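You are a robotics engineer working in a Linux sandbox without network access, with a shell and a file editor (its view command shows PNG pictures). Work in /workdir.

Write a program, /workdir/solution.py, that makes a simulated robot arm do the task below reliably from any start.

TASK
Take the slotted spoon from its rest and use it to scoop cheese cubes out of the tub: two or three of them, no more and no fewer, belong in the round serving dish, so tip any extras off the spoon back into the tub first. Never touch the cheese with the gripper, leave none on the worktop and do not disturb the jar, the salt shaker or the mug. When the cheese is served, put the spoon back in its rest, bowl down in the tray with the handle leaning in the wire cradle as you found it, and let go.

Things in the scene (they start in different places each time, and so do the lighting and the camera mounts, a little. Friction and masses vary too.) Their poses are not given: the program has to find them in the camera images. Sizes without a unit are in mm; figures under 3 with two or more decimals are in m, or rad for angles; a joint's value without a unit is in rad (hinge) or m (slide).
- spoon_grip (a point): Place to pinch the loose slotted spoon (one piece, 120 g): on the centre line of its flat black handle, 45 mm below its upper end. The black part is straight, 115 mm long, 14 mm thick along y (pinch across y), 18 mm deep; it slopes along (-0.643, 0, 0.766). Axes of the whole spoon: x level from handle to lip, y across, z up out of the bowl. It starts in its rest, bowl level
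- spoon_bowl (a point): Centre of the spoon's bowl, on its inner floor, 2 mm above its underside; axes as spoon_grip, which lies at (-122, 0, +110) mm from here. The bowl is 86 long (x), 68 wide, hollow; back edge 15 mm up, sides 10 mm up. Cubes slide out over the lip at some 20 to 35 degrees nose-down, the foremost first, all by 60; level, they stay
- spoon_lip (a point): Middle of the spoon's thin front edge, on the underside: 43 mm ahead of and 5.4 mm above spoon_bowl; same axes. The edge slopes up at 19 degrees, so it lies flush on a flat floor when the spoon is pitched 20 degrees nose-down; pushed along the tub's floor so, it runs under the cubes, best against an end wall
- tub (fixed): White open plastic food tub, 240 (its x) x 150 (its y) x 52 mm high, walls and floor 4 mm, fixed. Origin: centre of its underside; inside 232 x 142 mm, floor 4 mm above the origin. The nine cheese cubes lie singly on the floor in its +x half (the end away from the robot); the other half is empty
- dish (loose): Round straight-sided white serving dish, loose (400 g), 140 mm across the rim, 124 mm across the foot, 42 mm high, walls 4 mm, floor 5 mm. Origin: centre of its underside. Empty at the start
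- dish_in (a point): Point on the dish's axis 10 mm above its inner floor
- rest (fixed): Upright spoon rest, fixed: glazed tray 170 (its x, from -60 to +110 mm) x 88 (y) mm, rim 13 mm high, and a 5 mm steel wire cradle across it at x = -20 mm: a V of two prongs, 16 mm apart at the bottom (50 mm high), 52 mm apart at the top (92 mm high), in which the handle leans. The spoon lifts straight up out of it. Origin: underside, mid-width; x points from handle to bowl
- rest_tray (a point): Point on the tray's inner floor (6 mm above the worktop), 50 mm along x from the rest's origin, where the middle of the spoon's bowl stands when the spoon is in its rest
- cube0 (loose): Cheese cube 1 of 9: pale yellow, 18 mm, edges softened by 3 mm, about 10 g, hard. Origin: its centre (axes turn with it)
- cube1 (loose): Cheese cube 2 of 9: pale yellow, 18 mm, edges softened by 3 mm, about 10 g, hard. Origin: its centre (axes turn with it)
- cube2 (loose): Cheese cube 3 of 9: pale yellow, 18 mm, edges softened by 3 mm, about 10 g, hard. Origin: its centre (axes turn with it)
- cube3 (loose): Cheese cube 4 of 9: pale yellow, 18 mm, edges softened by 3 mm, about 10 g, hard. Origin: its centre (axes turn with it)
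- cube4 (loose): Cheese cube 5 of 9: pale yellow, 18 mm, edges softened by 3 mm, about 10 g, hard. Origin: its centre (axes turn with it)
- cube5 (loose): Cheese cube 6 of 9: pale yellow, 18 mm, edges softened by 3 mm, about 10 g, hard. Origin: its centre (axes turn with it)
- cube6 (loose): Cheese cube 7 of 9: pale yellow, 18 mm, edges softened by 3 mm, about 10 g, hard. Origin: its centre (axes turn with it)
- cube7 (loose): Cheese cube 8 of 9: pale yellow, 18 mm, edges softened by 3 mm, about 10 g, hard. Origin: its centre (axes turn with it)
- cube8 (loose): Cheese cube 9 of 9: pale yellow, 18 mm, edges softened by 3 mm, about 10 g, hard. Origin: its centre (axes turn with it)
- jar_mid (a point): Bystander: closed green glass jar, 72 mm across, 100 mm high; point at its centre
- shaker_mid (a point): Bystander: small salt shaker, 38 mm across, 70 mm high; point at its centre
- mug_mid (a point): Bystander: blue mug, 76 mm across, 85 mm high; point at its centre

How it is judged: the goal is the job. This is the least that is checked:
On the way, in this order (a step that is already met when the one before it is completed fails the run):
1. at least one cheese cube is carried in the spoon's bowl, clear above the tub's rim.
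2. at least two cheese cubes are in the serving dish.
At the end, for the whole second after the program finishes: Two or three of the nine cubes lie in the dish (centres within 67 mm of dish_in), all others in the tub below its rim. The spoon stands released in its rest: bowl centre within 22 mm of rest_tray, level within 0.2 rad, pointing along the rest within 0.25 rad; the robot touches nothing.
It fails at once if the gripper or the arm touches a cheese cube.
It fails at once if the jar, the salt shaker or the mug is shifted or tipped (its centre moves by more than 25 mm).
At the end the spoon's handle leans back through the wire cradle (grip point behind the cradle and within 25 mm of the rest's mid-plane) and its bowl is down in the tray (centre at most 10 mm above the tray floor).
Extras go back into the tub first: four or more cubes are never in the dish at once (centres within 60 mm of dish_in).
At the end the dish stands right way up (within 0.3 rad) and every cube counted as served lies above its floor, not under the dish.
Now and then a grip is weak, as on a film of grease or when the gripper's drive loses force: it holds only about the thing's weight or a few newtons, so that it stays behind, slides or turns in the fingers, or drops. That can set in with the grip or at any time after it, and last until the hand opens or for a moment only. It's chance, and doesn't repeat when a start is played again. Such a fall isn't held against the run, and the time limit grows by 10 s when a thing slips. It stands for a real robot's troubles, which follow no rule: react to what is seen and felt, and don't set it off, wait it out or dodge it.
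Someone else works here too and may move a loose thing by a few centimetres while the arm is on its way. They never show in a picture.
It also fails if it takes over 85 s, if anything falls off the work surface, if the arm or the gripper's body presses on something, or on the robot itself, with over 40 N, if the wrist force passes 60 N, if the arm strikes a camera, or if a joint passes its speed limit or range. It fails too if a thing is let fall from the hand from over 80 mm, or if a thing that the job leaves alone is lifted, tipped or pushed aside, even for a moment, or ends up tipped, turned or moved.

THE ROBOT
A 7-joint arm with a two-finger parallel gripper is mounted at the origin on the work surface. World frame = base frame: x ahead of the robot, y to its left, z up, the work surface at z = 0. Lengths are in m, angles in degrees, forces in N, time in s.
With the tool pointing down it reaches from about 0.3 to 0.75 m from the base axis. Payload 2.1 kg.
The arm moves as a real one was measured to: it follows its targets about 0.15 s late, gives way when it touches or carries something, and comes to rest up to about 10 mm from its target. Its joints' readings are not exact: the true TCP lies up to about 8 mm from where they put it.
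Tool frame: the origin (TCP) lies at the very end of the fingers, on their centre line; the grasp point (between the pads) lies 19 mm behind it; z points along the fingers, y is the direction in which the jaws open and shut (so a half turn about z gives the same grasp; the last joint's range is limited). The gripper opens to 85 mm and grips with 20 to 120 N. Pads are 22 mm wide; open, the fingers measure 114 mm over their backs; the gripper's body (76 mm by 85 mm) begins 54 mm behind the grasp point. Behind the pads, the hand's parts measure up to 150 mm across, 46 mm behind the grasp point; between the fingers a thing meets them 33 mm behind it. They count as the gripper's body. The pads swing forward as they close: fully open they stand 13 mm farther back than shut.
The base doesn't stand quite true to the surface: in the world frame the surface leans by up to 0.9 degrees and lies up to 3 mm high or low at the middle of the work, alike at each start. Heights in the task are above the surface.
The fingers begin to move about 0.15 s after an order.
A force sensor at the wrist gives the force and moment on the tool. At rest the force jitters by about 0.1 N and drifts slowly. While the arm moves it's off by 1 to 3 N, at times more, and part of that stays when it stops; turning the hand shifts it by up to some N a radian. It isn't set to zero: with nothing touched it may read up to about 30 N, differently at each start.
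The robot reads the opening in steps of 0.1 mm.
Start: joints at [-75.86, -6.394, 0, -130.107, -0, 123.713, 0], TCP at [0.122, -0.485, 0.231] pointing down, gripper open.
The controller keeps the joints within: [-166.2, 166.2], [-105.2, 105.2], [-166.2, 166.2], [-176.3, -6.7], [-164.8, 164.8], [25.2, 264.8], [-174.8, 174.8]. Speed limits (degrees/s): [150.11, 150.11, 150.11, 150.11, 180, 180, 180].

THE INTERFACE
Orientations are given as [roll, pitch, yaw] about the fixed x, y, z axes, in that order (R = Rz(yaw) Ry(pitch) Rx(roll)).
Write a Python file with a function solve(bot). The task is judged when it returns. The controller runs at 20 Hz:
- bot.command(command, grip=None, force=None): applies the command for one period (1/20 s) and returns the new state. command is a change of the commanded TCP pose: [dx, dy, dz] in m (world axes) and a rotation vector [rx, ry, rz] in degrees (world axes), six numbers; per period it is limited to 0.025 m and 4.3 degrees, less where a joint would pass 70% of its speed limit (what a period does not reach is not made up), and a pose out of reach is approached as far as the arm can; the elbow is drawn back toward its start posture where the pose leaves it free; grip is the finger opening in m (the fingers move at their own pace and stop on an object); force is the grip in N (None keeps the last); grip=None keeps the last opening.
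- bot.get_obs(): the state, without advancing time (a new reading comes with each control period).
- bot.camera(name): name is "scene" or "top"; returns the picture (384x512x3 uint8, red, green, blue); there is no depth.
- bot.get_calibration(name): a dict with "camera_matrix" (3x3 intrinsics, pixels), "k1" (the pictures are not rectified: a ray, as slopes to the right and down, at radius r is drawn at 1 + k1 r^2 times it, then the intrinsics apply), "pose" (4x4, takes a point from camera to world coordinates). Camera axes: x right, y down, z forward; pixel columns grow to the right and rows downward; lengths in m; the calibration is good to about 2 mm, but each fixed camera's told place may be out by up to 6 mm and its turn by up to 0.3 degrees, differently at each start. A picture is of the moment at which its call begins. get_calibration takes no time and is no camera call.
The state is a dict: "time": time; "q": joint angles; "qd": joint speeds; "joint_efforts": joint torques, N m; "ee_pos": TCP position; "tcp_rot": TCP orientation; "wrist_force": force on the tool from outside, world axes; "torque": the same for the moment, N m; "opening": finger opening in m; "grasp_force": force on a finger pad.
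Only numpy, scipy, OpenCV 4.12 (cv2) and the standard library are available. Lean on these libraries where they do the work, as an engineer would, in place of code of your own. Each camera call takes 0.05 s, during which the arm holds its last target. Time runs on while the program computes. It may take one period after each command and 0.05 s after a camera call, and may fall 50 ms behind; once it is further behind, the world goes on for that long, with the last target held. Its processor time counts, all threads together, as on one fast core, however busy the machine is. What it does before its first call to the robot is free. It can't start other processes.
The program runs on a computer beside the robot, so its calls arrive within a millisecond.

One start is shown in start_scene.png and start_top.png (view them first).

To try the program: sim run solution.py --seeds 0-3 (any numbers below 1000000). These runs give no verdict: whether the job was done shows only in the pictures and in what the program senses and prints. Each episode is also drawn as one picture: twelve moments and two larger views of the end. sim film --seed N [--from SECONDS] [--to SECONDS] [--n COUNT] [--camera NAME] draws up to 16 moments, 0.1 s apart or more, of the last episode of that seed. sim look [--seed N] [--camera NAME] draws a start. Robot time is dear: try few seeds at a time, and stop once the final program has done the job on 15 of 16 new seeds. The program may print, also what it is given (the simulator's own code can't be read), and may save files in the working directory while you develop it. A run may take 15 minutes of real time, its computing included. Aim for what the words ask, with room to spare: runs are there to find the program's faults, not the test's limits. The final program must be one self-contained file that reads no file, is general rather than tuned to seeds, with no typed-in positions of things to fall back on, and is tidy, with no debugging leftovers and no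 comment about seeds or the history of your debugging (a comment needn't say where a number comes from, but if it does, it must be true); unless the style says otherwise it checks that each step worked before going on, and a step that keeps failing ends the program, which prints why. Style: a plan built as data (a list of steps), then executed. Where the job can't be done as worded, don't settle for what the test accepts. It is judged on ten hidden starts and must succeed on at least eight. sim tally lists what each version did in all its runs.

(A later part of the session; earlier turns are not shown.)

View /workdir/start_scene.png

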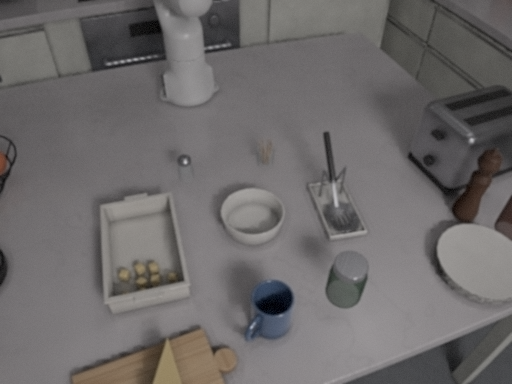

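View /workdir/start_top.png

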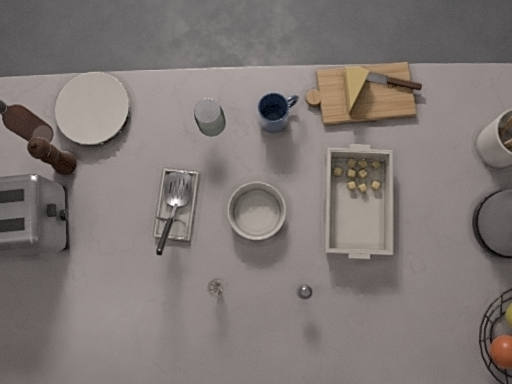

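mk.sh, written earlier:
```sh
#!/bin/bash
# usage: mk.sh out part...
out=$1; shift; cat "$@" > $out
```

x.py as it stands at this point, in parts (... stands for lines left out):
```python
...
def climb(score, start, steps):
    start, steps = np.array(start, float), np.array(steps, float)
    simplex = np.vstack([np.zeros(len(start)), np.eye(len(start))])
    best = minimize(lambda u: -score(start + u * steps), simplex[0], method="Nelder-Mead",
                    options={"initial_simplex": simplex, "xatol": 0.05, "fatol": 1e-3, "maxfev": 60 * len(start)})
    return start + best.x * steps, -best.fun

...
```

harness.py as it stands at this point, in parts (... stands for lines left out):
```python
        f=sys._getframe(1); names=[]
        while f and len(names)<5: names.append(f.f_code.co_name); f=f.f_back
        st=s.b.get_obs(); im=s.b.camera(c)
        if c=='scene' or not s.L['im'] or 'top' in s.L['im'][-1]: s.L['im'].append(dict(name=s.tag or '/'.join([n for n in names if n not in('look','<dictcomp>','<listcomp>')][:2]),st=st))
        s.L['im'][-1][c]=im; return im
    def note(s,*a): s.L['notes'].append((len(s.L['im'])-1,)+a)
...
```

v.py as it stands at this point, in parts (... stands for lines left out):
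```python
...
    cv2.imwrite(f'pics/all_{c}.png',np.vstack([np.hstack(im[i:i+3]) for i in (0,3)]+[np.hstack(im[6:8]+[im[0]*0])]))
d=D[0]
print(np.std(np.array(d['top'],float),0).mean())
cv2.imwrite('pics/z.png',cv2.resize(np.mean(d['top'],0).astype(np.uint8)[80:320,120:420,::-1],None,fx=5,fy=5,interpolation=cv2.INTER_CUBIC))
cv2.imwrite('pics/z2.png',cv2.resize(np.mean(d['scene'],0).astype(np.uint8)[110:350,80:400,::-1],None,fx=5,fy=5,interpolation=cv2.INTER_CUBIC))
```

```bash
cd /workdir; cat > solution.py <<'E'
"""Serve two or three cheese cubes from the tub with the slotted spoon, then put the spoon back.

The job is the list PLAN at the end of this file. Every step checks its own result and, if it
failed, names the step from which to go on. Units are m, degrees, N and s; poses are 4x4 matrices.
"""
from collections import Counter, deque, namedtuple

import cv2
import numpy as np
from numpy.linalg import inv, norm
from scipy.ndimage import map_coordinates
from scipy.optimize import least_squares, minimize
from scipy.spatial.transform import Rotation

cv2.setNumThreads(1)

# ---------------------------------------------------------------- geometry

UP = np.array([0.0, 0.0, 1.0])


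def rot(yaw=0.0, pitch=0.0, roll=0.0):
    return Rotation.from_euler("xyz", [roll, pitch, yaw], degrees=True).as_matrix()


def angles(pose):
    """Roll, pitch (nose-down positive) and yaw."""
    return Rotation.from_matrix(pose[:3, :3]).as_euler("xyz", degrees=True)


def frame(position=(0, 0, 0), rotation=np.eye(3)):
    pose = np.eye(4)
    pose[:3, :3], pose[:3, 3] = rotation, position
    return pose


def flat(x, y, yaw=0.0):
    return frame((x, y, 0), rot(yaw))


def pitched(x, y, z, pitch):
    return frame((x, y, z), rot(pitch=pitch))


def raised(pose, height):
    return frame(UP * height) @ pose


def apply(pose, points):
    return np.asarray(points) @ pose[:3, :3].T + pose[:3, 3]


def difference(a, b):
    """Shift and rotation vector, in world axes, that take pose b to pose a."""
    return np.r_[a[:3, 3] - b[:3, 3], Rotation.from_matrix(a[:3, :3] @ b[:3, :3].T).as_rotvec(degrees=True)]


def nudged(pose, change):
    return frame(pose[:3, 3] + change[:3], Rotation.from_rotvec(change[3:], degrees=True).as_matrix() @ pose[:3, :3])


def bearing(vector):
    return np.degrees(np.arctan2(vector[1], vector[0]))


def unit(vectors):
    return vectors / norm(vectors, axis=-1, keepdims=True)


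def plane_grid(xs, ys, z, step):
    x, y = np.meshgrid(np.arange(*xs, step), np.arange(*ys, step), indexing="ij")
    return np.stack([x, y, np.full_like(x, z)], -1)


# ---------------------------------------------------------------- cameras; tub, dish and rest

WORK_X, WORK_Y = (0.28, 0.82), (-0.45, 0.45)


class Camera:
    """A calibrated camera and its latest picture."""

    def __init__(self, bot, name):
        self.bot, self.name = bot, name
        calibration = bot.get_calibration(name)
        self.matrix, self.k1 = np.array(calibration["camera_matrix"]), calibration["k1"]
        self.pose = np.array(calibration["pose"])
        self.colour = self.gray = None

    def shoot(self):
        self.colour = self.bot.camera(self.name).astype(np.float32)
        self.gray = np.log(cv2.cvtColor(self.colour, cv2.COLOR_RGB2GRAY) + 8)

    def project(self, points, pose=None):
        pose = self.pose if pose is None else pose
        local = (points - pose[:3, 3]) @ pose[:3, :3]
        slope = local[..., :2] / local[..., 2:]
        slope = slope * (1 + self.k1 * (slope ** 2).sum(-1, keepdims=True))
        return slope * np.diag(self.matrix)[:2] + self.matrix[:2, 2]

    def sample(self, image, points):
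        """Image values at a two-dimensional array of world points."""
        return cv2.remap(image, self.project(points).astype(np.float32), None, cv2.INTER_LINEAR,
                         borderMode=cv2.BORDER_REPLICATE)


def blur(image, sigma):
    return cv2.GaussianBlur(image, (0, 0), sigma)


def box_rim(x0, x1, half_width, z, flank):
    corners = np.array([[x0, -half_width, z], [x1, -half_width, z], [x1, half_width, z], [x0, half_width, z]])
    points, normals = [], []
    for a, b in zip(corners, np.roll(corners, -1, 0)):
        for distance in np.arange(0.006, norm(b - a) - 0.004, 0.003):
            points.append(a + unit(b - a) * distance)
            normals.append(np.cross(unit(b - a), UP))
    return np.array(points) + np.multiply.outer([0, flank, -flank], normals)


def round_rim(radius, z, flank):
    angle = np.linspace(0, 2 * np.pi, 120, endpoint=False)
    normals = np.stack([np.cos(angle), np.sin(angle), 0 * angle], 1)
    return np.multiply.outer([radius, radius + flank, radius - flank], normals) + UP * z


# A rim shows as a bright ridge: three rings of points, on its crest and on either side of it.
RIMS = {"tub": box_rim(-0.1205, 0.1205, 0.0755, 0.052, 0.007),
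        "dish": round_rim(0.068, 0.042, 0.0045),
        "rest": box_rim(-0.058, 0.108, 0.042, 0.013, 0.0045)}


def locate_rim(camera, name, near=None, reach=0.025):
    """Place (x, y, yaw) of a rim and its score (0 to 1), in the whole work area or near a known place."""
    rings, step = RIMS[name], 0.002
    if near is None:
        xs, ys, yaws = WORK_X, WORK_Y, [0] if name == "dish" else np.arange(-45, 46, 3)
    else:
        span = (norm(rings[1, :, :2], axis=1).max() + reach) * np.array([-1, 1])
        xs, ys, yaws = near[0] + span, near[1] + span, [near[2]]
    grid = plane_grid(xs, ys, rings[0, 0, 2], step)
    view = camera.sample(camera.gray, grid)
    ridge = np.tanh((view - blur(view, 2.5)) / 0.03)
    matches = []
    for yaw in yaws:
        cells = rings @ rot(yaw).T[:, :2] / step
        low = np.floor(cells.min((0, 1)))
        cells = np.rint(cells - low).astype(int)
        kernel = np.zeros(cells.max((0, 1)) + 1, np.float32)
        for ring, weight in zip(cells, (1, -0.5, -0.5)):
            np.add.at(kernel, tuple(ring.T), weight)
        _, score, _, (column, row) = cv2.minMaxLoc(cv2.matchTemplate(ridge, kernel, cv2.TM_CCORR))
        matches.append((score, *(grid[row, column, :2] - low * step), yaw))
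    start, scale = np.array(max(matches)[1:]), np.array([step, step, name != "dish"])

    def cost(u):
        pixels = camera.project(apply(flat(*(start + u * scale)), rings))
        values = map_coordinates(camera.gray, [pixels[..., 1], pixels[..., 0]], order=1, mode="nearest")
        return -np.tanh((values[0] - values[1:]) / 0.1).mean()

    best = minimize(cost, np.zeros(3), method="Nelder-Mead",
                    options={"initial_simplex": np.eye(4, 3), "xatol": 0.05, "fatol": 1e-3, "maxfev": 180})
    return start + best.x * scale, -best.fun


def reconcile(cameras, fits):
    """Correct both camera poses so that they agree on the rims; returns the rims' places."""
    marks = {name: rings[0, ::rings.shape[1] // 8] for name, rings in RIMS.items()}
    seen = [{name: camera.project(apply(flat(*fit[name]), marks[name])) for name in marks}
            for camera, fit in zip(cameras, fits)]
    mount_error = np.array([0.0035] * 3 + [0.17] * 3)

    def residuals(u):
        out = [u[:12]]
        for camera, pixels, error in zip(cameras, seen, u[:12].reshape(2, 6)):
            pose = nudged(camera.pose, error * mount_error)
            for name, place in zip(marks, u[12:].reshape(3, 3)):
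                noise = 2.5 if (camera.name, name) == ("scene", "rest") else 0.7  # a low rim, seen aslant
                out.append((camera.project(apply(flat(*place), marks[name]), pose) - pixels[name]).ravel() / noise)
        return np.concatenate(out)

    u = least_squares(residuals, np.concatenate([np.zeros(12)] + [fits[0][name] for name in marks]), method="lm").x
    for camera, error in zip(cameras, u[:12].reshape(2, 6)):
        camera.pose = nudged(camera.pose, error * mount_error)
    return dict(zip(marks, u[12:].reshape(3, 3)))


# ---------------------------------------------------------------- the spoon (frame: spoon_bowl)

GRIP_POINT = np.array([-0.122, 0.0, 0.110])
ALONG = np.array([-0.643, 0.0, 0.766])
ACROSS = np.array([0.0, 1.0, 0.0])
DEEP = np.cross(ACROSS, ALONG)
HANDLE_LOW, HANDLE_TOP = -0.070, 0.045  # ends of the black part, from the grip point
HANDLE_MIDDLE = GRIP_POINT + ALONG * (HANDLE_LOW + HANDLE_TOP) / 2
PINCH = GRIP_POINT + 0.021 * ALONG  # high enough for the handle's end to stay clear of the palm
LIP = frame((0.043, 0, 0.0054))
GOOD_FIT = 0.5


def bowl_outline():
    angle = np.radians(np.linspace(-160, 160, 36))
    ray = np.stack([np.cos(angle), np.sin(angle)], 1)
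    ray /= norm(ray, 3, axis=1, keepdims=True)
    size = np.array([0.043, 0.034])
    return np.c_[ray * size, 0.010 - 0.0045 * ray[:, 0]], np.c_[unit(ray * np.abs(ray) / size), 0 * angle]


BOWL, BOWL_NORMALS = bowl_outline()


def spoon_scores(cameras, poses, held):
    """How well (up to 1) each pose puts the outline of handle and bowl on edges in the pictures."""
    turn, origin = poses[:, :3, :3].transpose(0, 2, 1), poses[:, None, :3, 3]
    along, across, deep = (axis[None] @ turn for axis in (ALONG, ACROSS, DEEP))
    grip = origin + GRIP_POINT[None] @ turn
    stations = np.linspace(-0.064, -0.016 if held else 0.040, 7 if held else 12)[:, None]
    sides = 2 * len(stations)
    total = 0
    for camera in cameras:
        def contrast(points, normals):
            return (camera.sample(camera.gray, points + 0.003 * normals)
                    - camera.sample(camera.gray, points - 0.003 * normals))

        sight = grip - camera.pose[:3, 3]
        side = unit(np.cross(along, sight))
        ahead = unit(np.cross(sight, side))
        edges = [(grip + stations * along, side), (grip + stations * along, -side), (grip + HANDLE_LOW * along, -ahead)]
        if not held:
            edges.append((grip + HANDLE_TOP * along, ahead))
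        centres = np.concatenate([centre for centre, _ in edges], 1)
        normals = np.concatenate([np.broadcast_to(normal, centre.shape) for centre, normal in edges], 1)
        reach = 0.0065 * np.abs((normals * across).sum(-1)) + 0.008 * np.abs((normals * deep).sum(-1))
        handle = np.tanh(contrast(centres + normals * reach[..., None], normals) / 0.6)
        bowl = np.tanh(contrast(origin + BOWL @ turn, BOWL_NORMALS @ turn) / 0.2)
        total += 0.6 * handle[:, :sides].mean(1) + 0.4 * handle[:, sides:].mean(1)
        total += np.maximum(bowl, -0.4 * bowl).mean(1)  # the steel is dark except where it glints
    return total / (2 * len(cameras))


def fit_spoon(cameras, guess, pivot, spread, held, count=400):
    """Cross-entropy search for the spoon's pose; spread is the likely error along and about its axes."""
    random = np.random.default_rng(0)

    def poses_of(u):
        change = u * spread
        local = np.tile(np.eye(4), (len(u), 1, 1))
        local[:, :3, :3] = Rotation.from_rotvec(change[:, 3:], degrees=True).as_matrix()
        local[:, :3, 3] = change[:, :3] + pivot - local[:, :3, :3] @ pivot
        return guess @ local

    mean, covariance, elite = np.zeros(6), np.eye(6), np.zeros((1, 6))
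    for size in [4 * count] + [count] * 7:
        u = np.vstack([elite, random.multivariate_normal(mean, covariance, size)])
        elite = u[np.argsort(0.006 * (u ** 2).sum(1) - spoon_scores(cameras, poses_of(u), held))[:count // 10]]
        mean, covariance = elite[:count // 20].mean(0), 1.3 * np.cov(elite.T) + 1e-4 * np.eye(6)
    best = poses_of(mean[None])
    return best[0], spoon_scores(cameras, best, held)[0]


def best_fit(fits):
    return max(fits, key=lambda fit: fit[1])


def search_spoon(cameras):
    """Fit the spoon, lying any way up, to each dark bar that the top camera shows in the work area."""
    top, eye = cameras[0], cameras[0].pose[:3, 3]
    grid = plane_grid(WORK_X, WORK_Y, 0.0, 0.002)
    view = top.sample(top.gray, grid)
    dark = cv2.morphologyEx(view, cv2.MORPH_BLACKHAT, np.ones((15, 15))) > 0.55
    count, labels = cv2.connectedComponents(cv2.morphologyEx(dark.astype(np.uint8), cv2.MORPH_OPEN, np.ones((4, 4))))
    tilts = [[roll, pitch, 0] for pitch in range(-70, 21, 10) for roll in range(0, 360, 20)]
    tilts = Rotation.from_euler("xyz", tilts, degrees=True).as_matrix() @ rot(pitch=-50)
    fits = [(np.eye(4), 0.0)]
    for label in range(1, count):
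        points = grid[labels == label]
        variance, axes = np.linalg.eigh(np.cov(points[:, :2].T))
        if not (0.015 < variance[1] ** 0.5 < 0.05 and variance[0] ** 0.5 < 0.009):
            continue
        turns = np.concatenate([rot(bearing(sign * axes[:, 1])) @ rot(pitch=0) @ tilts for sign in (1, -1)])
        poses = np.tile(np.eye(4), (10, len(turns), 1, 1))
        middles = points.mean(0) + np.outer(np.linspace(0.012, 0.11, 10) / eye[2], eye - points.mean(0))
        poses[..., :3, :3], poses[..., :3, 3] = turns, middles[:, None] - turns @ HANDLE_MIDDLE
        poses = poses[(poses[..., 2, 3] > -0.005) & (poses[..., 2, 3] < 0.09)]
        for guess in poses[np.argsort(-spoon_scores(cameras, poses, False))[:6]]:
            fits.append(fit_spoon(cameras, guess, HANDLE_MIDDLE, [0.006] * 3 + [7] * 3, False, 200))
    return best_fit(fits)


# ---------------------------------------------------------------- the cheese

CHEESE_HUE = 0.15


def cheese_map(camera, pose, xs, ys, z):
    """Yellow beyond the background's tint, and brightness, on a 1 mm grid in a plane of the given frame."""
    grid = plane_grid(xs, ys, z, 0.001)
    view = camera.sample(camera.colour, apply(pose, grid))
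    light = view.mean(2) + 4
    yellow = view[..., :2].mean(2) - view[..., 2]
    soft = blur(light, 4)
    return yellow - np.percentile(yellow / soft, 30) * soft, light, grid


def cheese_mask(yellow, light):
    return blur(yellow, 2) > CHEESE_HUE * blur(light, 4)


def cube_peaks(yellow, light):
    """Mask with one cell set at the middle of each cube."""
    blob = blur(yellow, 2) - blur(yellow, 6)
    return (blob == cv2.dilate(blob, np.ones((13, 13)))) & (blob > 1) & cheese_mask(yellow, light)


def cheese_amount(yellow, light, mask):
    """Total yellow about the mask, relative to the cubes' brightness: proportional to their number."""
    if not mask.any():
        return 0.0
    yellow = np.maximum(yellow, 0) * cv2.dilate(mask.astype(np.uint8), np.ones((9, 9)))
    return yellow.sum() / np.average(light, weights=np.maximum(yellow - 0.5 * yellow.max(), 0) + 1e-9)


# ---------------------------------------------------------------- the arm

class Setback(Exception):
    """A step did not work; resume names the step from which to go on."""

    def __init__(self, reason, resume):
        super().__init__(reason)
        self.resume = resume


class Arm:
    """Moves a tool frame (the TCP or the spoon's lip), with feedback against the arm's friction and sag.

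    Directions listed as `soft` get no feedback, so that the arm gives way there when it touches.
    """
    RATE, LAG, GAIN, FORCE_LIMIT = 20, 3, 0.11, 22

    def __init__(self, bot):
        self.bot, self.state = bot, bot.get_obs()
        self.targets = deque([self.hand] * (self.LAG + 1), self.LAG + 1)
        self.forces = deque([self.state["wrist_force"]], 3)
        self.zero = self.state["wrist_force"]
        self.hold = None  # the spoon's pose in the hand

    @property
    def hand(self):
        return frame(self.state["ee_pos"], rot(*self.state["tcp_rot"][::-1]))

    @property
    def tool(self):
        return np.eye(4) if self.hold is None else self.hold @ LIP

    @property
    def tip(self):
        return self.hand @ self.tool

    @property
    def target(self):
        return self.targets[-1] @ self.tool

    @property
    def force(self):
        return np.mean(self.forces, 0) - self.zero

    def tare(self):
        self.zero = np.mean(self.forces, 0)

    def step(self, target, soft=(), **grip):
        error = difference(self.targets[0] @ self.tool, self.tip)
        for axis in soft:
            error[:3] -= axis * (axis @ error[:3])
        error[:3] += np.cross(np.radians(error[3:]), self.hand[:3, 3] - self.tip[:3, 3])
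        hand, before = target @ inv(self.tool), norm(self.force)
        self.state = self.bot.command(difference(hand, self.targets[-1]) + self.GAIN * error, **grip)
        self.targets.append(hand)
        self.forces.append(self.state["wrist_force"])
        if self.hold is not None and self.state["opening"] < 0.006:
            self.hold = None
            raise Setback("the spoon slipped out of the fingers", "recover")
        if norm(self.force) > self.FORCE_LIMIT and not self.FORCE_LIMIT < before > norm(self.force) - 1:
            raise Setback("the arm ran into something", "recover")

    def move(self, goal, speed=0.25, turn=24, soft=(), until=None, swing=False):
        """Smooth move, straight or swinging about the base. Tilting is slow: the elbow lags badly otherwise."""
        start = self.target
        sweep = bearing(goal[:3, 3]) - bearing(start[:3, 3]) if swing else 0
        change, whole = difference(flat(0, 0, -sweep) @ goal, start), difference(goal, start)
        distance, angle = norm(whole[:3]), norm(whole[3:] * [1, 1, 0.4])
        seconds = max(1.5 * np.hypot(distance / speed, angle / turn), np.sqrt(9 * distance + angle / 12), 0.3)
        for u in np.linspace(0, 1, int(seconds * self.RATE) + 1)[1:]:
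            share = u * u * (3 - 2 * u)
            self.step(flat(0, 0, sweep * share) @ nudged(start, change * share), soft)
            if until and until():
                return True
        return False

    def creep(self, direction, distance, speed, force, soft):
        """Advance until the given force resists; tells whether it did."""
        for _ in range(int(distance / speed * self.RATE)):
            if -self.force @ direction > force:
                return True
            self.step(frame(direction * speed / self.RATE) @ self.target, soft)
        return False

    def wait(self, seconds, soft=(), **grip):
        for _ in range(int(seconds * self.RATE)):
            self.step(self.target, soft, **grip)

    def settle(self, seconds=0.4):
        self.wait(0.25)
        for _ in range(int(seconds * self.RATE)):
            error = difference(self.target, self.tip)
            if norm(error[:3]) < 0.002 and norm(error[3:]) < 0.7:
                break
            self.step(self.target)


# ---------------------------------------------------------------- the job

FEWEST, MOST, CUBES = 2, 3, 9
LEAN, MAX_LEAN = 15, 22  # how far the fingers point forward of straight down while the bowl is level
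GRIP_FORCE, OPEN, PADS = 120, 0.055, 0.019
CARRY_HEIGHT, CARRY_PITCH = 0.125, -7  # clears the cradle; lets the top camera see the bowl past the wrist
SCOOP_PITCH, TUB_END = 22, 0.116
SEAT = pitched(0.054, 0, 0.008, -2)  # the spoon in its rest
ALL_AXES = np.eye(3)


def hand_at(point, lean):
    """Hand pose that has the given point between its pads."""
    return frame(point, rot(0, -lean, 180)) @ frame((0, 0, PADS))


class Job:
    def __init__(self, bot):
        self.arm = Arm(bot)
        self.cameras = self.top, self.scene = Camera(bot, "top"), Camera(bot, "scene")
        self.tub = self.rest = self.dish = self.spoon = self.amount_per_cube = None
        self.load = self.served = self.pours = 0
        self.upset = self.stowed = False

    def say(self, text):
        print(f"{self.arm.state['time']:5.1f} s  {text}")

    # ------------ looking

    def look(self):
        self.scene.shoot()
        self.top.shoot()

    def tub_cheese(self):
        return cheese_map(self.top, self.tub, (-0.02, 0.125), (-0.08, 0.08), 0.018)

    def lean(self):
        """The fingers' lean on the held spoon."""
        fingers = self.arm.hold[2, :3]
        return np.degrees(np.arctan2(fingers[0], -fingers[2]))

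    def track_spoon(self):
        """Measure the spoon's pose in the hand; this also takes up the local error between arm and cameras."""
        self.look()
        hand = self.arm.hand
        guess = hand @ self.arm.hold
        pivot = apply(inv(self.arm.hold), -PADS * UP)
        spoon, score = best_fit(fit_spoon(self.cameras, guess, pivot, [0.007, 0.005, 0.007, 0.7, turn, 0.7], True)
                                for turn in (2, 15))
        if score < GOOD_FIT + 0.08:
            others = [guess @ frame(pivot) @ pitched(0, 0, 0, turn) @ frame(-pivot) for turn in (-40, -20, 20, 35, 50)]
            other, other_score = best_fit(
                fit_spoon(self.cameras, pose, pivot, [0.012, 0.005, 0.012, 0.7, 8, 0.7], True, 200) for pose in others)
            if other_score > score + 0.03:
                spoon, score = other, other_score
        self.spoon, self.arm.hold = spoon, inv(hand) @ spoon
        return score

    def check_grip(self, tolerance=13):
        score = self.track_spoon()
        if self.arm.state["grasp_force"] < GRIP_FORCE / 2:
            raise Setback("the grip has lost its force", "recover")
        if abs(self.lean() - LEAN) > tolerance or score < GOOD_FIT - 0.1:
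            raise Setback(f"the spoon has moved in the fingers (by {self.lean() - LEAN:.0f} degrees)", "recover")

    def count_load(self):
        """Cubes in the bowl: only cheese that both cameras see at the bowl's height counts."""
        (yellow, light, _), aslant = (cheese_map(camera, self.spoon, (-0.05, 0.058), (-0.045, 0.045), 0.016)
                                      for camera in self.cameras)
        both = cheese_mask(yellow, light) & cheese_mask(*aslant[:2])
        amount = cheese_amount(yellow, light, both) / self.amount_per_cube
        self.load = max(int((cube_peaks(yellow, light) & both).sum()), round(amount))
        self.say(f"cubes on the spoon: {self.load} ({amount:.1f} by area)")

    def find_dish(self):
        place, score = locate_rim(self.top, "dish", self.dish, 0.07)
        if score > 0.4:
            self.dish = place

    def count_served(self):
        self.find_dish()
        yellow, light, grid = cheese_map(self.top, flat(*self.dish), (-0.07, 0.07), (-0.07, 0.07), 0.019)
        inside = norm(grid[..., :2], axis=-1) < 0.066
        amount = cheese_amount(yellow, light, cheese_mask(yellow, light) & inside) / self.amount_per_cube
        self.served = max(int((cube_peaks(yellow, light) & inside).sum()), round(amount - 0.2))
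        self.say(f"cubes in the dish: {self.served} ({amount:.1f} by area)")

    def fit_in_rest(self):
        return best_fit(fit_spoon(self.cameras, self.rest @ pitched(x, 0, 0.008, pitch), HANDLE_MIDDLE / 2,
                                  [0.008, 0.005, 0.004, 3, 3, 3], False) for x, pitch in ((0.058, -4), (0.066, -7)))

    def find_free_spoon(self):
        """Locate the spoon, in its rest or elsewhere, and note whether it stands as it should."""
        self.spoon, score = self.fit_in_rest()
        if score < GOOD_FIT:
            self.spoon, score = best_fit([search_spoon(self.cameras), (self.spoon, score)])
        local = inv(self.rest) @ self.spoon
        roll, pitch, yaw = angles(local)
        self.stowed = (score > GOOD_FIT - 0.1 and norm(local[:3, 3] - [0.05, 0, 0.006]) < 0.018 and local[2, 3] < 0.015
                       and np.hypot(roll, pitch) < 10 and abs(yaw) < 10)
        self.say(f"spoon at {np.round(local[:3, 3] * 1000)} mm, {np.round(angles(local))} degrees from the rest"
                 f" (fit {score:.2f})")
        if score < GOOD_FIT - 0.1:
            raise Setback("the spoon is not to be seen", "recover")

    # ------------ steps

    def survey(self):
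        self.look()
        above = {name: locate_rim(self.top, name) for name in RIMS}
        for name, (_, score) in above.items():
            if score < 0.45:
                raise Setback(f"the {name} is not to be seen", "survey")
        above = {name: place for name, (place, _) in above.items()}
        aslant = {name: locate_rim(self.scene, name, place)[0] for name, place in above.items()}
        places = reconcile(self.cameras, (above, aslant))
        self.tub, self.rest, self.dish = flat(*places["tub"]), flat(*places["rest"]), places["dish"]
        yellow, light, _ = self.tub_cheese()
        self.amount_per_cube = cheese_amount(yellow, light, cheese_mask(yellow, light)) / CUBES
        if self.amount_per_cube == 0:
            raise Setback("no cheese is to be seen", "survey")
        self.find_free_spoon()

    def recover(self):
        """Put a badly held spoon back in its rest, or stand aside and look for a lost one."""
        arm = self.arm
        if arm.hold is not None:
            arm.move(raised(arm.target, max(CARRY_HEIGHT - arm.target[2, 3], 0)))
            arm.settle()
            self.track_spoon()
            self.bring_over_rest()
            self.set_down()
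        else:
            arm.wait(0.2, grip=OPEN)
            arm.move(raised(arm.target, max(0.24 - arm.target[2, 3], 0)))
            aside = np.copysign(55, arm.target[1, 3])
            arm.move(flat(0, 0, aside) @ frame((0.45, 0, 0.26), rot(-aside / 2, 0, 180)), 0.35, swing=True)
            self.look()
            self.find_free_spoon()
        self.count_load()
        self.count_served()
        self.upset = False

    def take_spoon(self):
        upright = abs(angles(self.spoon)[0]) < 15 and abs(angles(self.spoon)[1]) < 18
        if upright and norm((inv(self.rest) @ self.spoon)[:3, 3] - SEAT[:3, 3]) < 0.045:
            self.take_from_rest()
        else:
            self.take_fallen()

    def close_on_spoon(self, grasp):
        arm = self.arm
        arm.wait(0.6, ALL_AXES, grip=0, force=GRIP_FORCE)
        self.stowed = False
        if not 0.009 < arm.state["opening"] < 0.021:
            raise Setback("the fingers missed the handle", "recover")
        arm.hold = inv(grasp) @ self.spoon

    def take_from_rest(self):
        arm, on_spoon, back = self.arm, hand_at(PINCH, LEAN), frame((0, 0, -0.06))
        hover = self.spoon @ on_spoon @ back
        if norm(difference(hover, arm.target)[:2]) > 0.08:
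            arm.move(raised(hover, 0.045), 0.35, 30, swing=True)
        arm.wait(0.05, grip=OPEN)
        arm.move(hover)
        arm.settle()
        self.look()
        spoon, score = fit_spoon(self.cameras, self.spoon, HANDLE_MIDDLE, [0.015, 0.01, 0.004, 2, 3, 4], True)
        if score > spoon_scores(self.cameras, self.spoon[None], True)[0] + 0.15:
            self.spoon = spoon
        grasp = self.spoon @ on_spoon
        arm.tare()
        arm.move(grasp, 0.12, until=lambda: norm(arm.force) > 8)
        arm.settle()
        self.close_on_spoon(grasp)
        down = arm.target @ inv(arm.tool)
        arm.move(raised(arm.target, 0.04))
        arm.wait(0.2)
        try:
            self.check_grip(tolerance=8)
        except Setback as slip:
            arm.move(down @ arm.tool, soft=ALL_AXES)
            self.let_go()
            raise Setback(str(slip), "take the spoon") from slip
        arm.move(raised(arm.target, CARRY_HEIGHT - arm.target[2, 3]))
        self.count_load()

    def take_fallen(self):
        """Pinch the handle from above where it lies, and set the spoon in its rest."""
        arm = self.arm
        along = self.spoon[:3, :3] @ ALONG
        if abs(self.spoon[2, 1]) > 0.75 or (self.spoon[:3, :3] @ DEEP)[2] < 0:
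            raise Setback("the spoon lies on its side or face down", "recover")
        pinch = apply(self.spoon, GRIP_POINT)
        heading = bearing(-along)
        grasp = frame(pinch, rot(heading)) @ hand_at((0, 0, 0), 8)
        grasp = grasp @ frame((0, 0, -0.006))
        yellow, light, _ = cheese_map(self.top, flat(*pinch[:2], heading), (-0.03, 0.03), (-0.04, 0.04), 0.015)
        if pinch[2] < 0.05 and cube_peaks(yellow, light).any():
            raise Setback("cheese lies too close to the fallen spoon's handle", "recover")
        arm.wait(0.05, grip=0.04)
        arm.move(raised(grasp, 0.2 - grasp[2, 3]), 0.35, 30, swing=True)
        arm.move(raised(grasp, 0.03))
        arm.settle()
        arm.tare()
        if arm.creep(-UP, 0.03, 0.04, 3, [UP]):
            arm.move(raised(arm.target, arm.tip[2, 3] + 0.004 - arm.target[2, 3]))
        arm.settle()
        self.spoon = frame(pinch, rot(heading, np.degrees(np.arcsin(along[2])) - 50)) @ frame(-GRIP_POINT)
        self.close_on_spoon(arm.target)
        arm.move(raised(arm.target, 0.1))
        self.recover()
        if not self.stowed or self.served < FEWEST or self.load:
            self.take_spoon()

    def choose_lane(self):
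        """Sideways offset in the tub at which the lip is likely to get the right number of cubes."""
        yellow, light, grid = self.tub_cheese()
        cubes = grid[cube_peaks(yellow, light)]
        lanes = np.linspace(-0.028, 0.028, 29)
        catch = np.clip((0.026 - np.abs(cubes[:, 1] - lanes[:, None])) / 0.016, 0, 1).sum(1)
        return lanes[np.argmin(np.abs(catch - (MOST - self.served)) + 8 * np.abs(lanes))]

    def show_over_tub(self, y=0.0):
        self.arm.move(self.tub @ pitched(0.06, y, 0.085, CARRY_PITCH), 0.15)
        self.arm.settle(0.2)
        self.check_grip()
        self.count_load()

    def reach_tub(self):
        arm = self.arm
        if np.abs((inv(self.tub) @ arm.target)[:2, 3]).max() > 0.1:
            self.look()
            self.lane = self.choose_lane()
            arm.move(self.tub @ pitched(0.05, self.lane, CARRY_HEIGHT, CARRY_PITCH + 3))
            arm.settle(0.2)
            self.check_grip()
        else:
            self.lane = self.choose_lane()

    def scoop(self):
        arm, ahead = self.arm, self.tub[:3, 0]
        self.reach_tub()
        lane = self.lane
        arm.move(self.tub @ pitched(0, lane, 0.02, SCOOP_PITCH), 0.2)
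        arm.settle()
        arm.tare()
        if not arm.creep(-UP, 0.045, 0.03, 2.2, [UP]):
            raise Setback("the spoon does not press on the tub's floor", "recover")
        depth = arm.target[2, 3]
        arm.move(self.tub @ pitched(0.075, lane, depth, SCOOP_PITCH), 0.09, soft=[UP],
                 until=lambda: arm.force @ ahead < -6)
        arm.creep(ahead, TUB_END - 0.075 + 0.025, 0.035, 4.5, [UP, ahead])
        x, _, z = (inv(self.tub) @ arm.tip)[:3, 3]
        arm.move(self.tub @ pitched(x + 0.002, lane, z + 0.016, 0), soft=[UP, ahead])
        self.show_over_tub(lane / 2)
        if self.served + self.load < FEWEST:
            raise Setback("too few cubes on the spoon", "scoop")

    def tip_extras(self):
        """Tilt slowly over the tub, watching the bowl, and level it as soon as enough cheese has left."""
        arm = self.arm

        def tilted(pitch):
            return self.tub @ pitched(0.035, 0, 0.04, pitch)

        def area():
            self.scene.shoot()
            yellow, light, _ = cheese_map(self.scene, arm.hand @ arm.hold, (-0.045, 0.048), (-0.04, 0.04), 0.014)
            return cheese_mask(yellow, light).sum()

        self.reach_tub()
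        arm.move(tilted(9), 0.15)
        arm.wait(0.2)
        full = area()
        for pitch in np.arange(9, 44, 0.5):
            arm.step(tilted(pitch))
            if area() < full * (MOST - self.served + 0.35) / self.load:
                break
        for back in (1, 2.5, 4, 5.5, 7):
            arm.step(tilted(pitch - back))
        self.show_over_tub()
        if self.served + self.load > MOST:
            raise Setback("still too many cubes on the spoon", "tip back extras")
        if self.served + self.load < FEWEST:
            raise Setback("too many cubes slid off", "scoop")

    def over_dish(self, x, z, pitch):
        return flat(*self.dish[:2]) @ pitched(x, 0, z, pitch)

    def carry_to_dish(self):
        arm = self.arm
        self.find_dish()
        arm.move(raised(arm.target, CARRY_HEIGHT - arm.target[2, 3]))
        arm.move(self.over_dish(0.02, CARRY_HEIGHT, CARRY_PITCH))
        arm.settle(0.2)
        self.check_grip()
        self.find_dish()
        self.count_load()
        if self.served + self.load > MOST:
            raise Setback("too many cubes on the spoon", "tip back extras")

    def pour(self):
        arm = self.arm
        arm.move(self.over_dish(0.005, 0.052, 12), 0.15)
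        arm.move(self.over_dish(0, 0.028, min(41 + 8 * self.pours, 55)), turn=20)
        arm.wait(0.5)
        arm.move(self.over_dish(0, CARRY_HEIGHT, 20), turn=20)
        self.pours += 1

    def seat_pose(self):
        """Where the lip goes in the rest; nose-down if the wrist cannot level a spoon that has turned."""
        tilt = max(self.lean() - MAX_LEAN, 0)
        return self.rest @ SEAT @ LIP @ pitched(-0.0003 * tilt, 0, 0, tilt)

    def bring_over_rest(self):
        self.arm.move(raised(self.seat_pose(), CARRY_HEIGHT - 0.015))
        self.arm.settle()
        self.track_spoon()

    def check_serving(self):
        self.bring_over_rest()
        self.count_load()
        self.count_served()
        if self.load or self.served < FEWEST:
            self.check_grip()
            raise Setback("the serving is not complete", "scoop")

    def set_down(self):
        arm, seat = self.arm, self.seat_pose()
        if norm(difference(seat, arm.target)[:2]) > 0.015:
            arm.move(raised(seat, arm.target[2, 3] - seat[2, 3]))
        arm.move(raised(seat, 0.016), 0.14)
        arm.settle(0.8)
        arm.tare()
        arm.creep(-UP, 0.04, 0.03, 2.2, [UP])
        if self.lean() > MAX_LEAN + 8:  # let the spoon pivot in a light grip back into the cradle
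            pinch = apply(inv(arm.hold), -PADS * UP)
            shift = apply(self.rest @ SEAT, pinch) - apply(arm.targets[-1], -PADS * UP)
            arm.wait(0.2, ALL_AXES, force=20)
            arm.move(frame(shift) @ arm.target, 0.12, until=lambda: norm(arm.force) > 10)
            arm.wait(0.3, ALL_AXES)
        self.let_go()

    def let_go(self):
        arm = self.arm
        arm.hold = None
        arm.wait(0.55, ALL_AXES, grip=OPEN)
        away = frame(-0.035 * self.rest[:3, 0]) @ arm.target @ frame((0, 0, -0.075))
        arm.move(away)
        arm.wait(0.2)
        self.look()
        self.find_free_spoon()

    def check_stowed(self):
        if not self.stowed:
            raise Setback("the spoon does not stand right in its rest", "take the spoon")


def always(job):
    return True


def holding(job):
    return job.arm.hold is not None


Step = namedtuple("Step", "name action needed")
PLAN = [
    Step("survey", Job.survey, always),
    Step("recover", Job.recover, lambda job: job.upset),
    Step("take the spoon", Job.take_spoon, lambda job: job.served < FEWEST or job.load or not job.stowed),
    Step("scoop", Job.scoop, lambda job: job.served + job.load < FEWEST),
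    Step("tip back extras", Job.tip_extras, lambda job: job.load and job.served + job.load > MOST),
    Step("carry to the dish", Job.carry_to_dish, lambda job: job.load),
    Step("pour", Job.pour, lambda job: job.load),
    Step("check the serving", Job.check_serving, holding),
    Step("put the spoon back", Job.set_down, holding),
    Step("check the spoon", Job.check_stowed, always),
]
MAX_FAILURES = 4


def solve(bot):
    job, failures, index = Job(bot), Counter(), 0
    names = [step.name for step in PLAN]
    while index < len(PLAN):
        step = PLAN[index]
        try:
            if step.needed(job):
                job.say(step.name)
                step.action(job)
            index += 1
        except Setback as setback:
            failures[step.name] += 1
            job.say(f"'{step.name}' failed: {setback}")
            if failures[step.name] == MAX_FAILURES:
                job.say(f"giving up: '{step.name}' failed {MAX_FAILURES} times")
                return
            job.upset = setback.resume == "recover"
            index = names.index(setback.resume)
    job.say(f"done: {job.served} cubes served and the spoon is back in its rest")
E
cat >> harness.py <<'E'
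_ts=Job.track_spoon
def _t(self):
    g=self.arm.hand@self.arm.hold; sc=_ts(self); d=inv(g)@self.spoon
    print('        track',(d[:3,3]*1e3).round(),angles(d).round(1),'score',round(sc,2),'lean',round(self.lean()),'q',self.arm.state['q'].round()[2:6]); self.arm.bot.note('track',self.spoon); return sc
Job.track_spoon=_t
_fs=Job.find_free_spoon
def _f(self):
    try: _fs(self)
    finally: self.arm.bot.note('free',self.spoon)
Job.find_free_spoon=_f
_cr=Arm.creep
def _c(self,*a):
    r=_cr(self,*a); print('        creep',r,(self.tip[:3,3]*1e3).round(),self.force.round(1)); return r
Arm.creep=_c
np.set_printoptions(suppress=True)
E
sed -i "s/if n not in('look'/if n not in('shoot','_t','look'/" harness.py
./mk.sh x.py solution.py harness.py; sim run x.py --seeds 6-9
```

```text
seed 6: ran (38.05 s, 0.95 s of it while the program computed)
  peaks (forces smoothed over 0.04 s; joint_speed as a share of its limit): {'wrist_N': 14.32, 'joint_speed': 0.37}
  printed:
    log 94622
      0.0 s  survey
      0.0 s  spoon at [63. -4. 11.] mm, [-1. -7. -1.] degrees from the rest (fit 0.67)
      0.0 s  take the spoon
            track [-8.  3.  2.] [ 0.2 -1.1  0.4] score 0.72 lean 14 q [   8. -136.   28.  160.]
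      8.3 s  cubes on the spoon: 0 (0.0 by area)
      8.3 s  scoop
            track [ 3. -2.  4.] [-0.  -0.2 -0.2] score 0.68 lean 14 q [  21. -153.    8.  151.]
            creep True [594.   2.  10.] [-1.3  0.1  3.7]
            creep True [718.  -7.  12.] [-4.6  0.6  7.1]
            track [-4. -2. -4.] [-0.1  2.  -0.4] score 0.63 lean 16 q [   1. -158.   -7.  165.]
     19.4 s  cubes on the spoon: 3 (3.0 by area)
     19.4 s  carry to the dish
            track [ 3. -1.  3.] [ 0.1 -1.   0.1] score 0.71 lean 15 q [  23. -154.  -11.  156.]
     22.1 s  cubes on the spoon: 3 (2.9 by area)
     22.1 s  pour
     28.1 s  check the serving
            track [ 2.  5. -2.] [ 0.3 -0.2  0.4] score 0.77 lean 15 q [ -16. -127.   16.  142.]
     31.7 s  cubes on the spoon: 0 (0.0 by area)
     31.7 s  cubes in the dish: 3 (2.7 by area)
     31.7 s  put the spoon back
            creep True [ 716. -201.   18.] [-0.6  0.2  2.8]
     36.5 s  spoon at [58. -5.  5.] mm, [-1. -4. -1.] degrees from the rest (fit 0.65)
     36.5 s  check the spoon
     36.5 s  done: 3 cubes served and the spoon is back in its rest
seed 7: ran (45.31 s, 1.06 s of it while the program computed)
  peaks (forces smoothed over 0.04 s; joint_speed as a share of its limit): {'wrist_N': 14.74, 'joint_speed': 0.35}
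  printed:
    log 54364
      0.0 s  survey
      0.0 s  spoon at [62.  4.  3.] mm, [ 3. -5. -1.] degrees from the rest (fit 0.65)
      0.0 s  take the spoon
            track [-7. -2.  5.] [-0.1 -1.3 -0.3] score 0.66 lean 14 q [   6. -139.  -27.  162.]
      9.4 s  cubes on the spoon: 0 (0.0 by area)
      9.4 s  scoop
            track [ 0.  1. -1.] [ 0.1  1.6 -0.1] score 0.74 lean 15 q [ -10. -151.  -12.  151.]
            creep True [600. -10.   5.] [-0.5  0.3  3.2]
            creep True [712. -29.   7.] [-4.8  0.5  7.6]
            track [-0. -1.  1.] [ 0.1 -0.7  0.2] score 0.8 lean 15 q [   1. -157.  -17.  167.]
     20.4 s  cubes on the spoon: 4 (4.3 by area)
     20.4 s  tip back extras
            track [ 0.  1. -0.] [0.1 0.2 0.4] score 0.78 lean 15 q [   4. -156.  -16.  166.]
     26.3 s  cubes on the spoon: 2 (2.0 by area)
     26.3 s  carry to the dish
            track [2. 4. 2.] [ 0.2 -1.5  0.5] score 0.74 lean 13 q [ -29. -157.    1.  155.]
     29.0 s  cubes on the spoon: 2 (1.9 by area)
     29.0 s  pour
     35.0 s  check the serving
            track [-3. -1. -4.] [-0.3 -0.3 -0.2] score 0.59 lean 13 q [  17. -129.  -13.  141.]
     38.7 s  cubes on the spoon: 0 (0.0 by area)
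     38.7 s  cubes in the dish: 2 (2.0 by area)
     38.7 s  put the spoon back
            creep True [692. 227.  10.] [-0.7  0.2  3.2]
     43.8 s  spoon at [61. -3.  7.] mm, [ 3. -7. -4.] degrees from the rest (fit 0.57)
     43.8 s  check the spoon
     43.8 s  done: 2 cubes served and the spoon is back in its rest
seed 8: ran (38.62 s, 1.12 s of it while the program computed)
  peaks (forces smoothed over 0.04 s; joint_speed as a share of its limit): {'wrist_N': 14.39, 'joint_speed': 0.39}
  printed:
    log 89439
      0.0 s  survey
      0.0 s  spoon at [58. -5.  7.] mm, [-3. -4. -0.] degrees from the rest (fit 0.71)
      0.0 s  take the spoon
            track [-2.  2.  4.] [ 0.2 -2.9  0.5] score 0.77 lean 12 q [   6. -138.    5.  162.]
      8.3 s  cubes on the spoon: 0 (0.0 by area)
      8.3 s  scoop
            track [ 4. -4.  5.] [ 0.  -0.4  0. ] score 0.55 lean 12 q [  22. -145.    1.  147.]
            creep True [583. 217.   4.] [-0.7 -0.3  2.5]
            creep True [700. 242.   6.] [-4.9 -0.3  7.1]
            track [ 0. -1.  0.] [ 0.  -0.6 -0.2] score 0.59 lean 11 q [   0. -150.  -15.  160.]
     20.9 s  cubes on the spoon: 3 (2.7 by area)
     20.9 s  carry to the dish
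            track [-5.  5. -4.] [0.3 2.1 0.3] score 0.77 lean 13 q [ -12. -165.  -12.  150.]
     23.6 s  cubes on the spoon: 3 (3.4 by area)
     23.6 s  pour
     29.5 s  check the serving
            track [ 3.  0. -0.] [-0.1 -0.8  0.1] score 0.75 lean 12 q [ -10. -130.    7.  144.]
     32.3 s  cubes on the spoon: 0 (0.0 by area)
     32.3 s  cubes in the dish: 3 (3.2 by area)
     32.3 s  put the spoon back
            creep True [ 713. -234.   17.] [-0.5  0.3  3. ]
     37.1 s  spoon at [58. -4.  8.] mm, [-3. -4. -0.] degrees from the rest (fit 0.73)
     37.1 s  check the spoon
     37.1 s  done: 3 cubes served and the spoon is back in its rest
seed 9: ran (38.34 s, 1.09 s of it while the program computed)
  peaks (forces smoothed over 0.04 s; joint_speed as a share of its limit): {'wrist_N': 13.72, 'joint_speed': 0.35}
  printed:
    log 67792
      0.0 s  survey
      0.0 s  spoon at [60.  5.  3.] mm, [ 3. -4. -1.] degrees from the rest (fit 0.74)
      0.0 s  take the spoon
            track [-3. -1.  6.] [-0.  -1.4 -0.2] score 0.66 lean 14 q [   4. -135.  -25.  158.]
      9.4 s  cubes on the spoon: 0 (0.0 by area)
      9.4 s  scoop
            track [3. 6. 3.] [ 0.3 -2.   0.2] score 0.74 lean 12 q [ -20. -159.   -7.  150.]
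            creep True [557. -11.   8.] [-0.5  0.3  2.9]
            creep True [677.   7.  10.] [-4.6 -0.9  7.8]
            track [-0. -1.  0.] [-0.  -0.4 -0.1] score 0.73 lean 11 q [  -3. -162.    9.  161.]
     20.7 s  cubes on the spoon: 2 (2.0 by area)
     20.7 s  carry to the dish
            track [-4.  2. -5.] [0.1 2.  0. ] score 0.75 lean 13 q [ -15. -149.    9.  150.]
     23.3 s  cubes on the spoon: 2 (2.1 by area)
     23.3 s  pour
     29.2 s  check the serving
            track [ 1. -3.  4.] [-0.1 -2.4 -0.2] score 0.56 lean 11 q [  16. -127.  -15.  139.]
     32.7 s  cubes on the spoon: 0 (0.0 by area)
     32.7 s  cubes in the dish: 2 (2.0 by area)
     32.7 s  put the spoon back
            creep True [711. 199.  17.] [-0.9 -0.2  2.3]
     36.8 s  spoon at [61.  3.  9.] mm, [ 1. -9. -1.] degrees from the rest (fit 0.65)
     36.8 s  check the spoon
     36.8 s  done: 2 cubes served and the spoon is back in its rest
seed 6 drawn, picture: /workdir/pics/film_21_6.png
seed 7 drawn, picture: /workdir/pics/film_21_7.png
seed 8 drawn, picture: /workdir/pics/film_21_8.png
seed 9 drawn, picture: /workdir/pics/film_21_9.png
4 run
```

View /workdir/pics/film_21_7.png

```bash
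cd /workdir; cat > ends.py <<'E'
import pickle,sys,cv2,numpy as np
T=[]
for fn in sys.argv[1:]:
    L=pickle.load(open(fn,'rb')); s=[s for s in L['im'] if 'top' in s][-1]
    t=np.hstack([cv2.resize(s['top'][110:290,100:430,::-1],None,fx=2.5,fy=2.5,interpolation=cv2.INTER_CUBIC),cv2.resize(s['scene'][110:335,80:430,::-1],None,fx=2,fy=2,interpolation=cv2.INTER_CUBIC)])
    t=cv2.convertScaleAbs(t,alpha=1.35); cv2.putText(t,fn,(5,20),0,.6,(0,0,255),2); T.append(t)
cv2.imwrite('pics/z.png',np.vstack(T))
E
python3 ends.py $(ls -tr data/r*.pkl | tail -4)
```

View /workdir/pics/z.png

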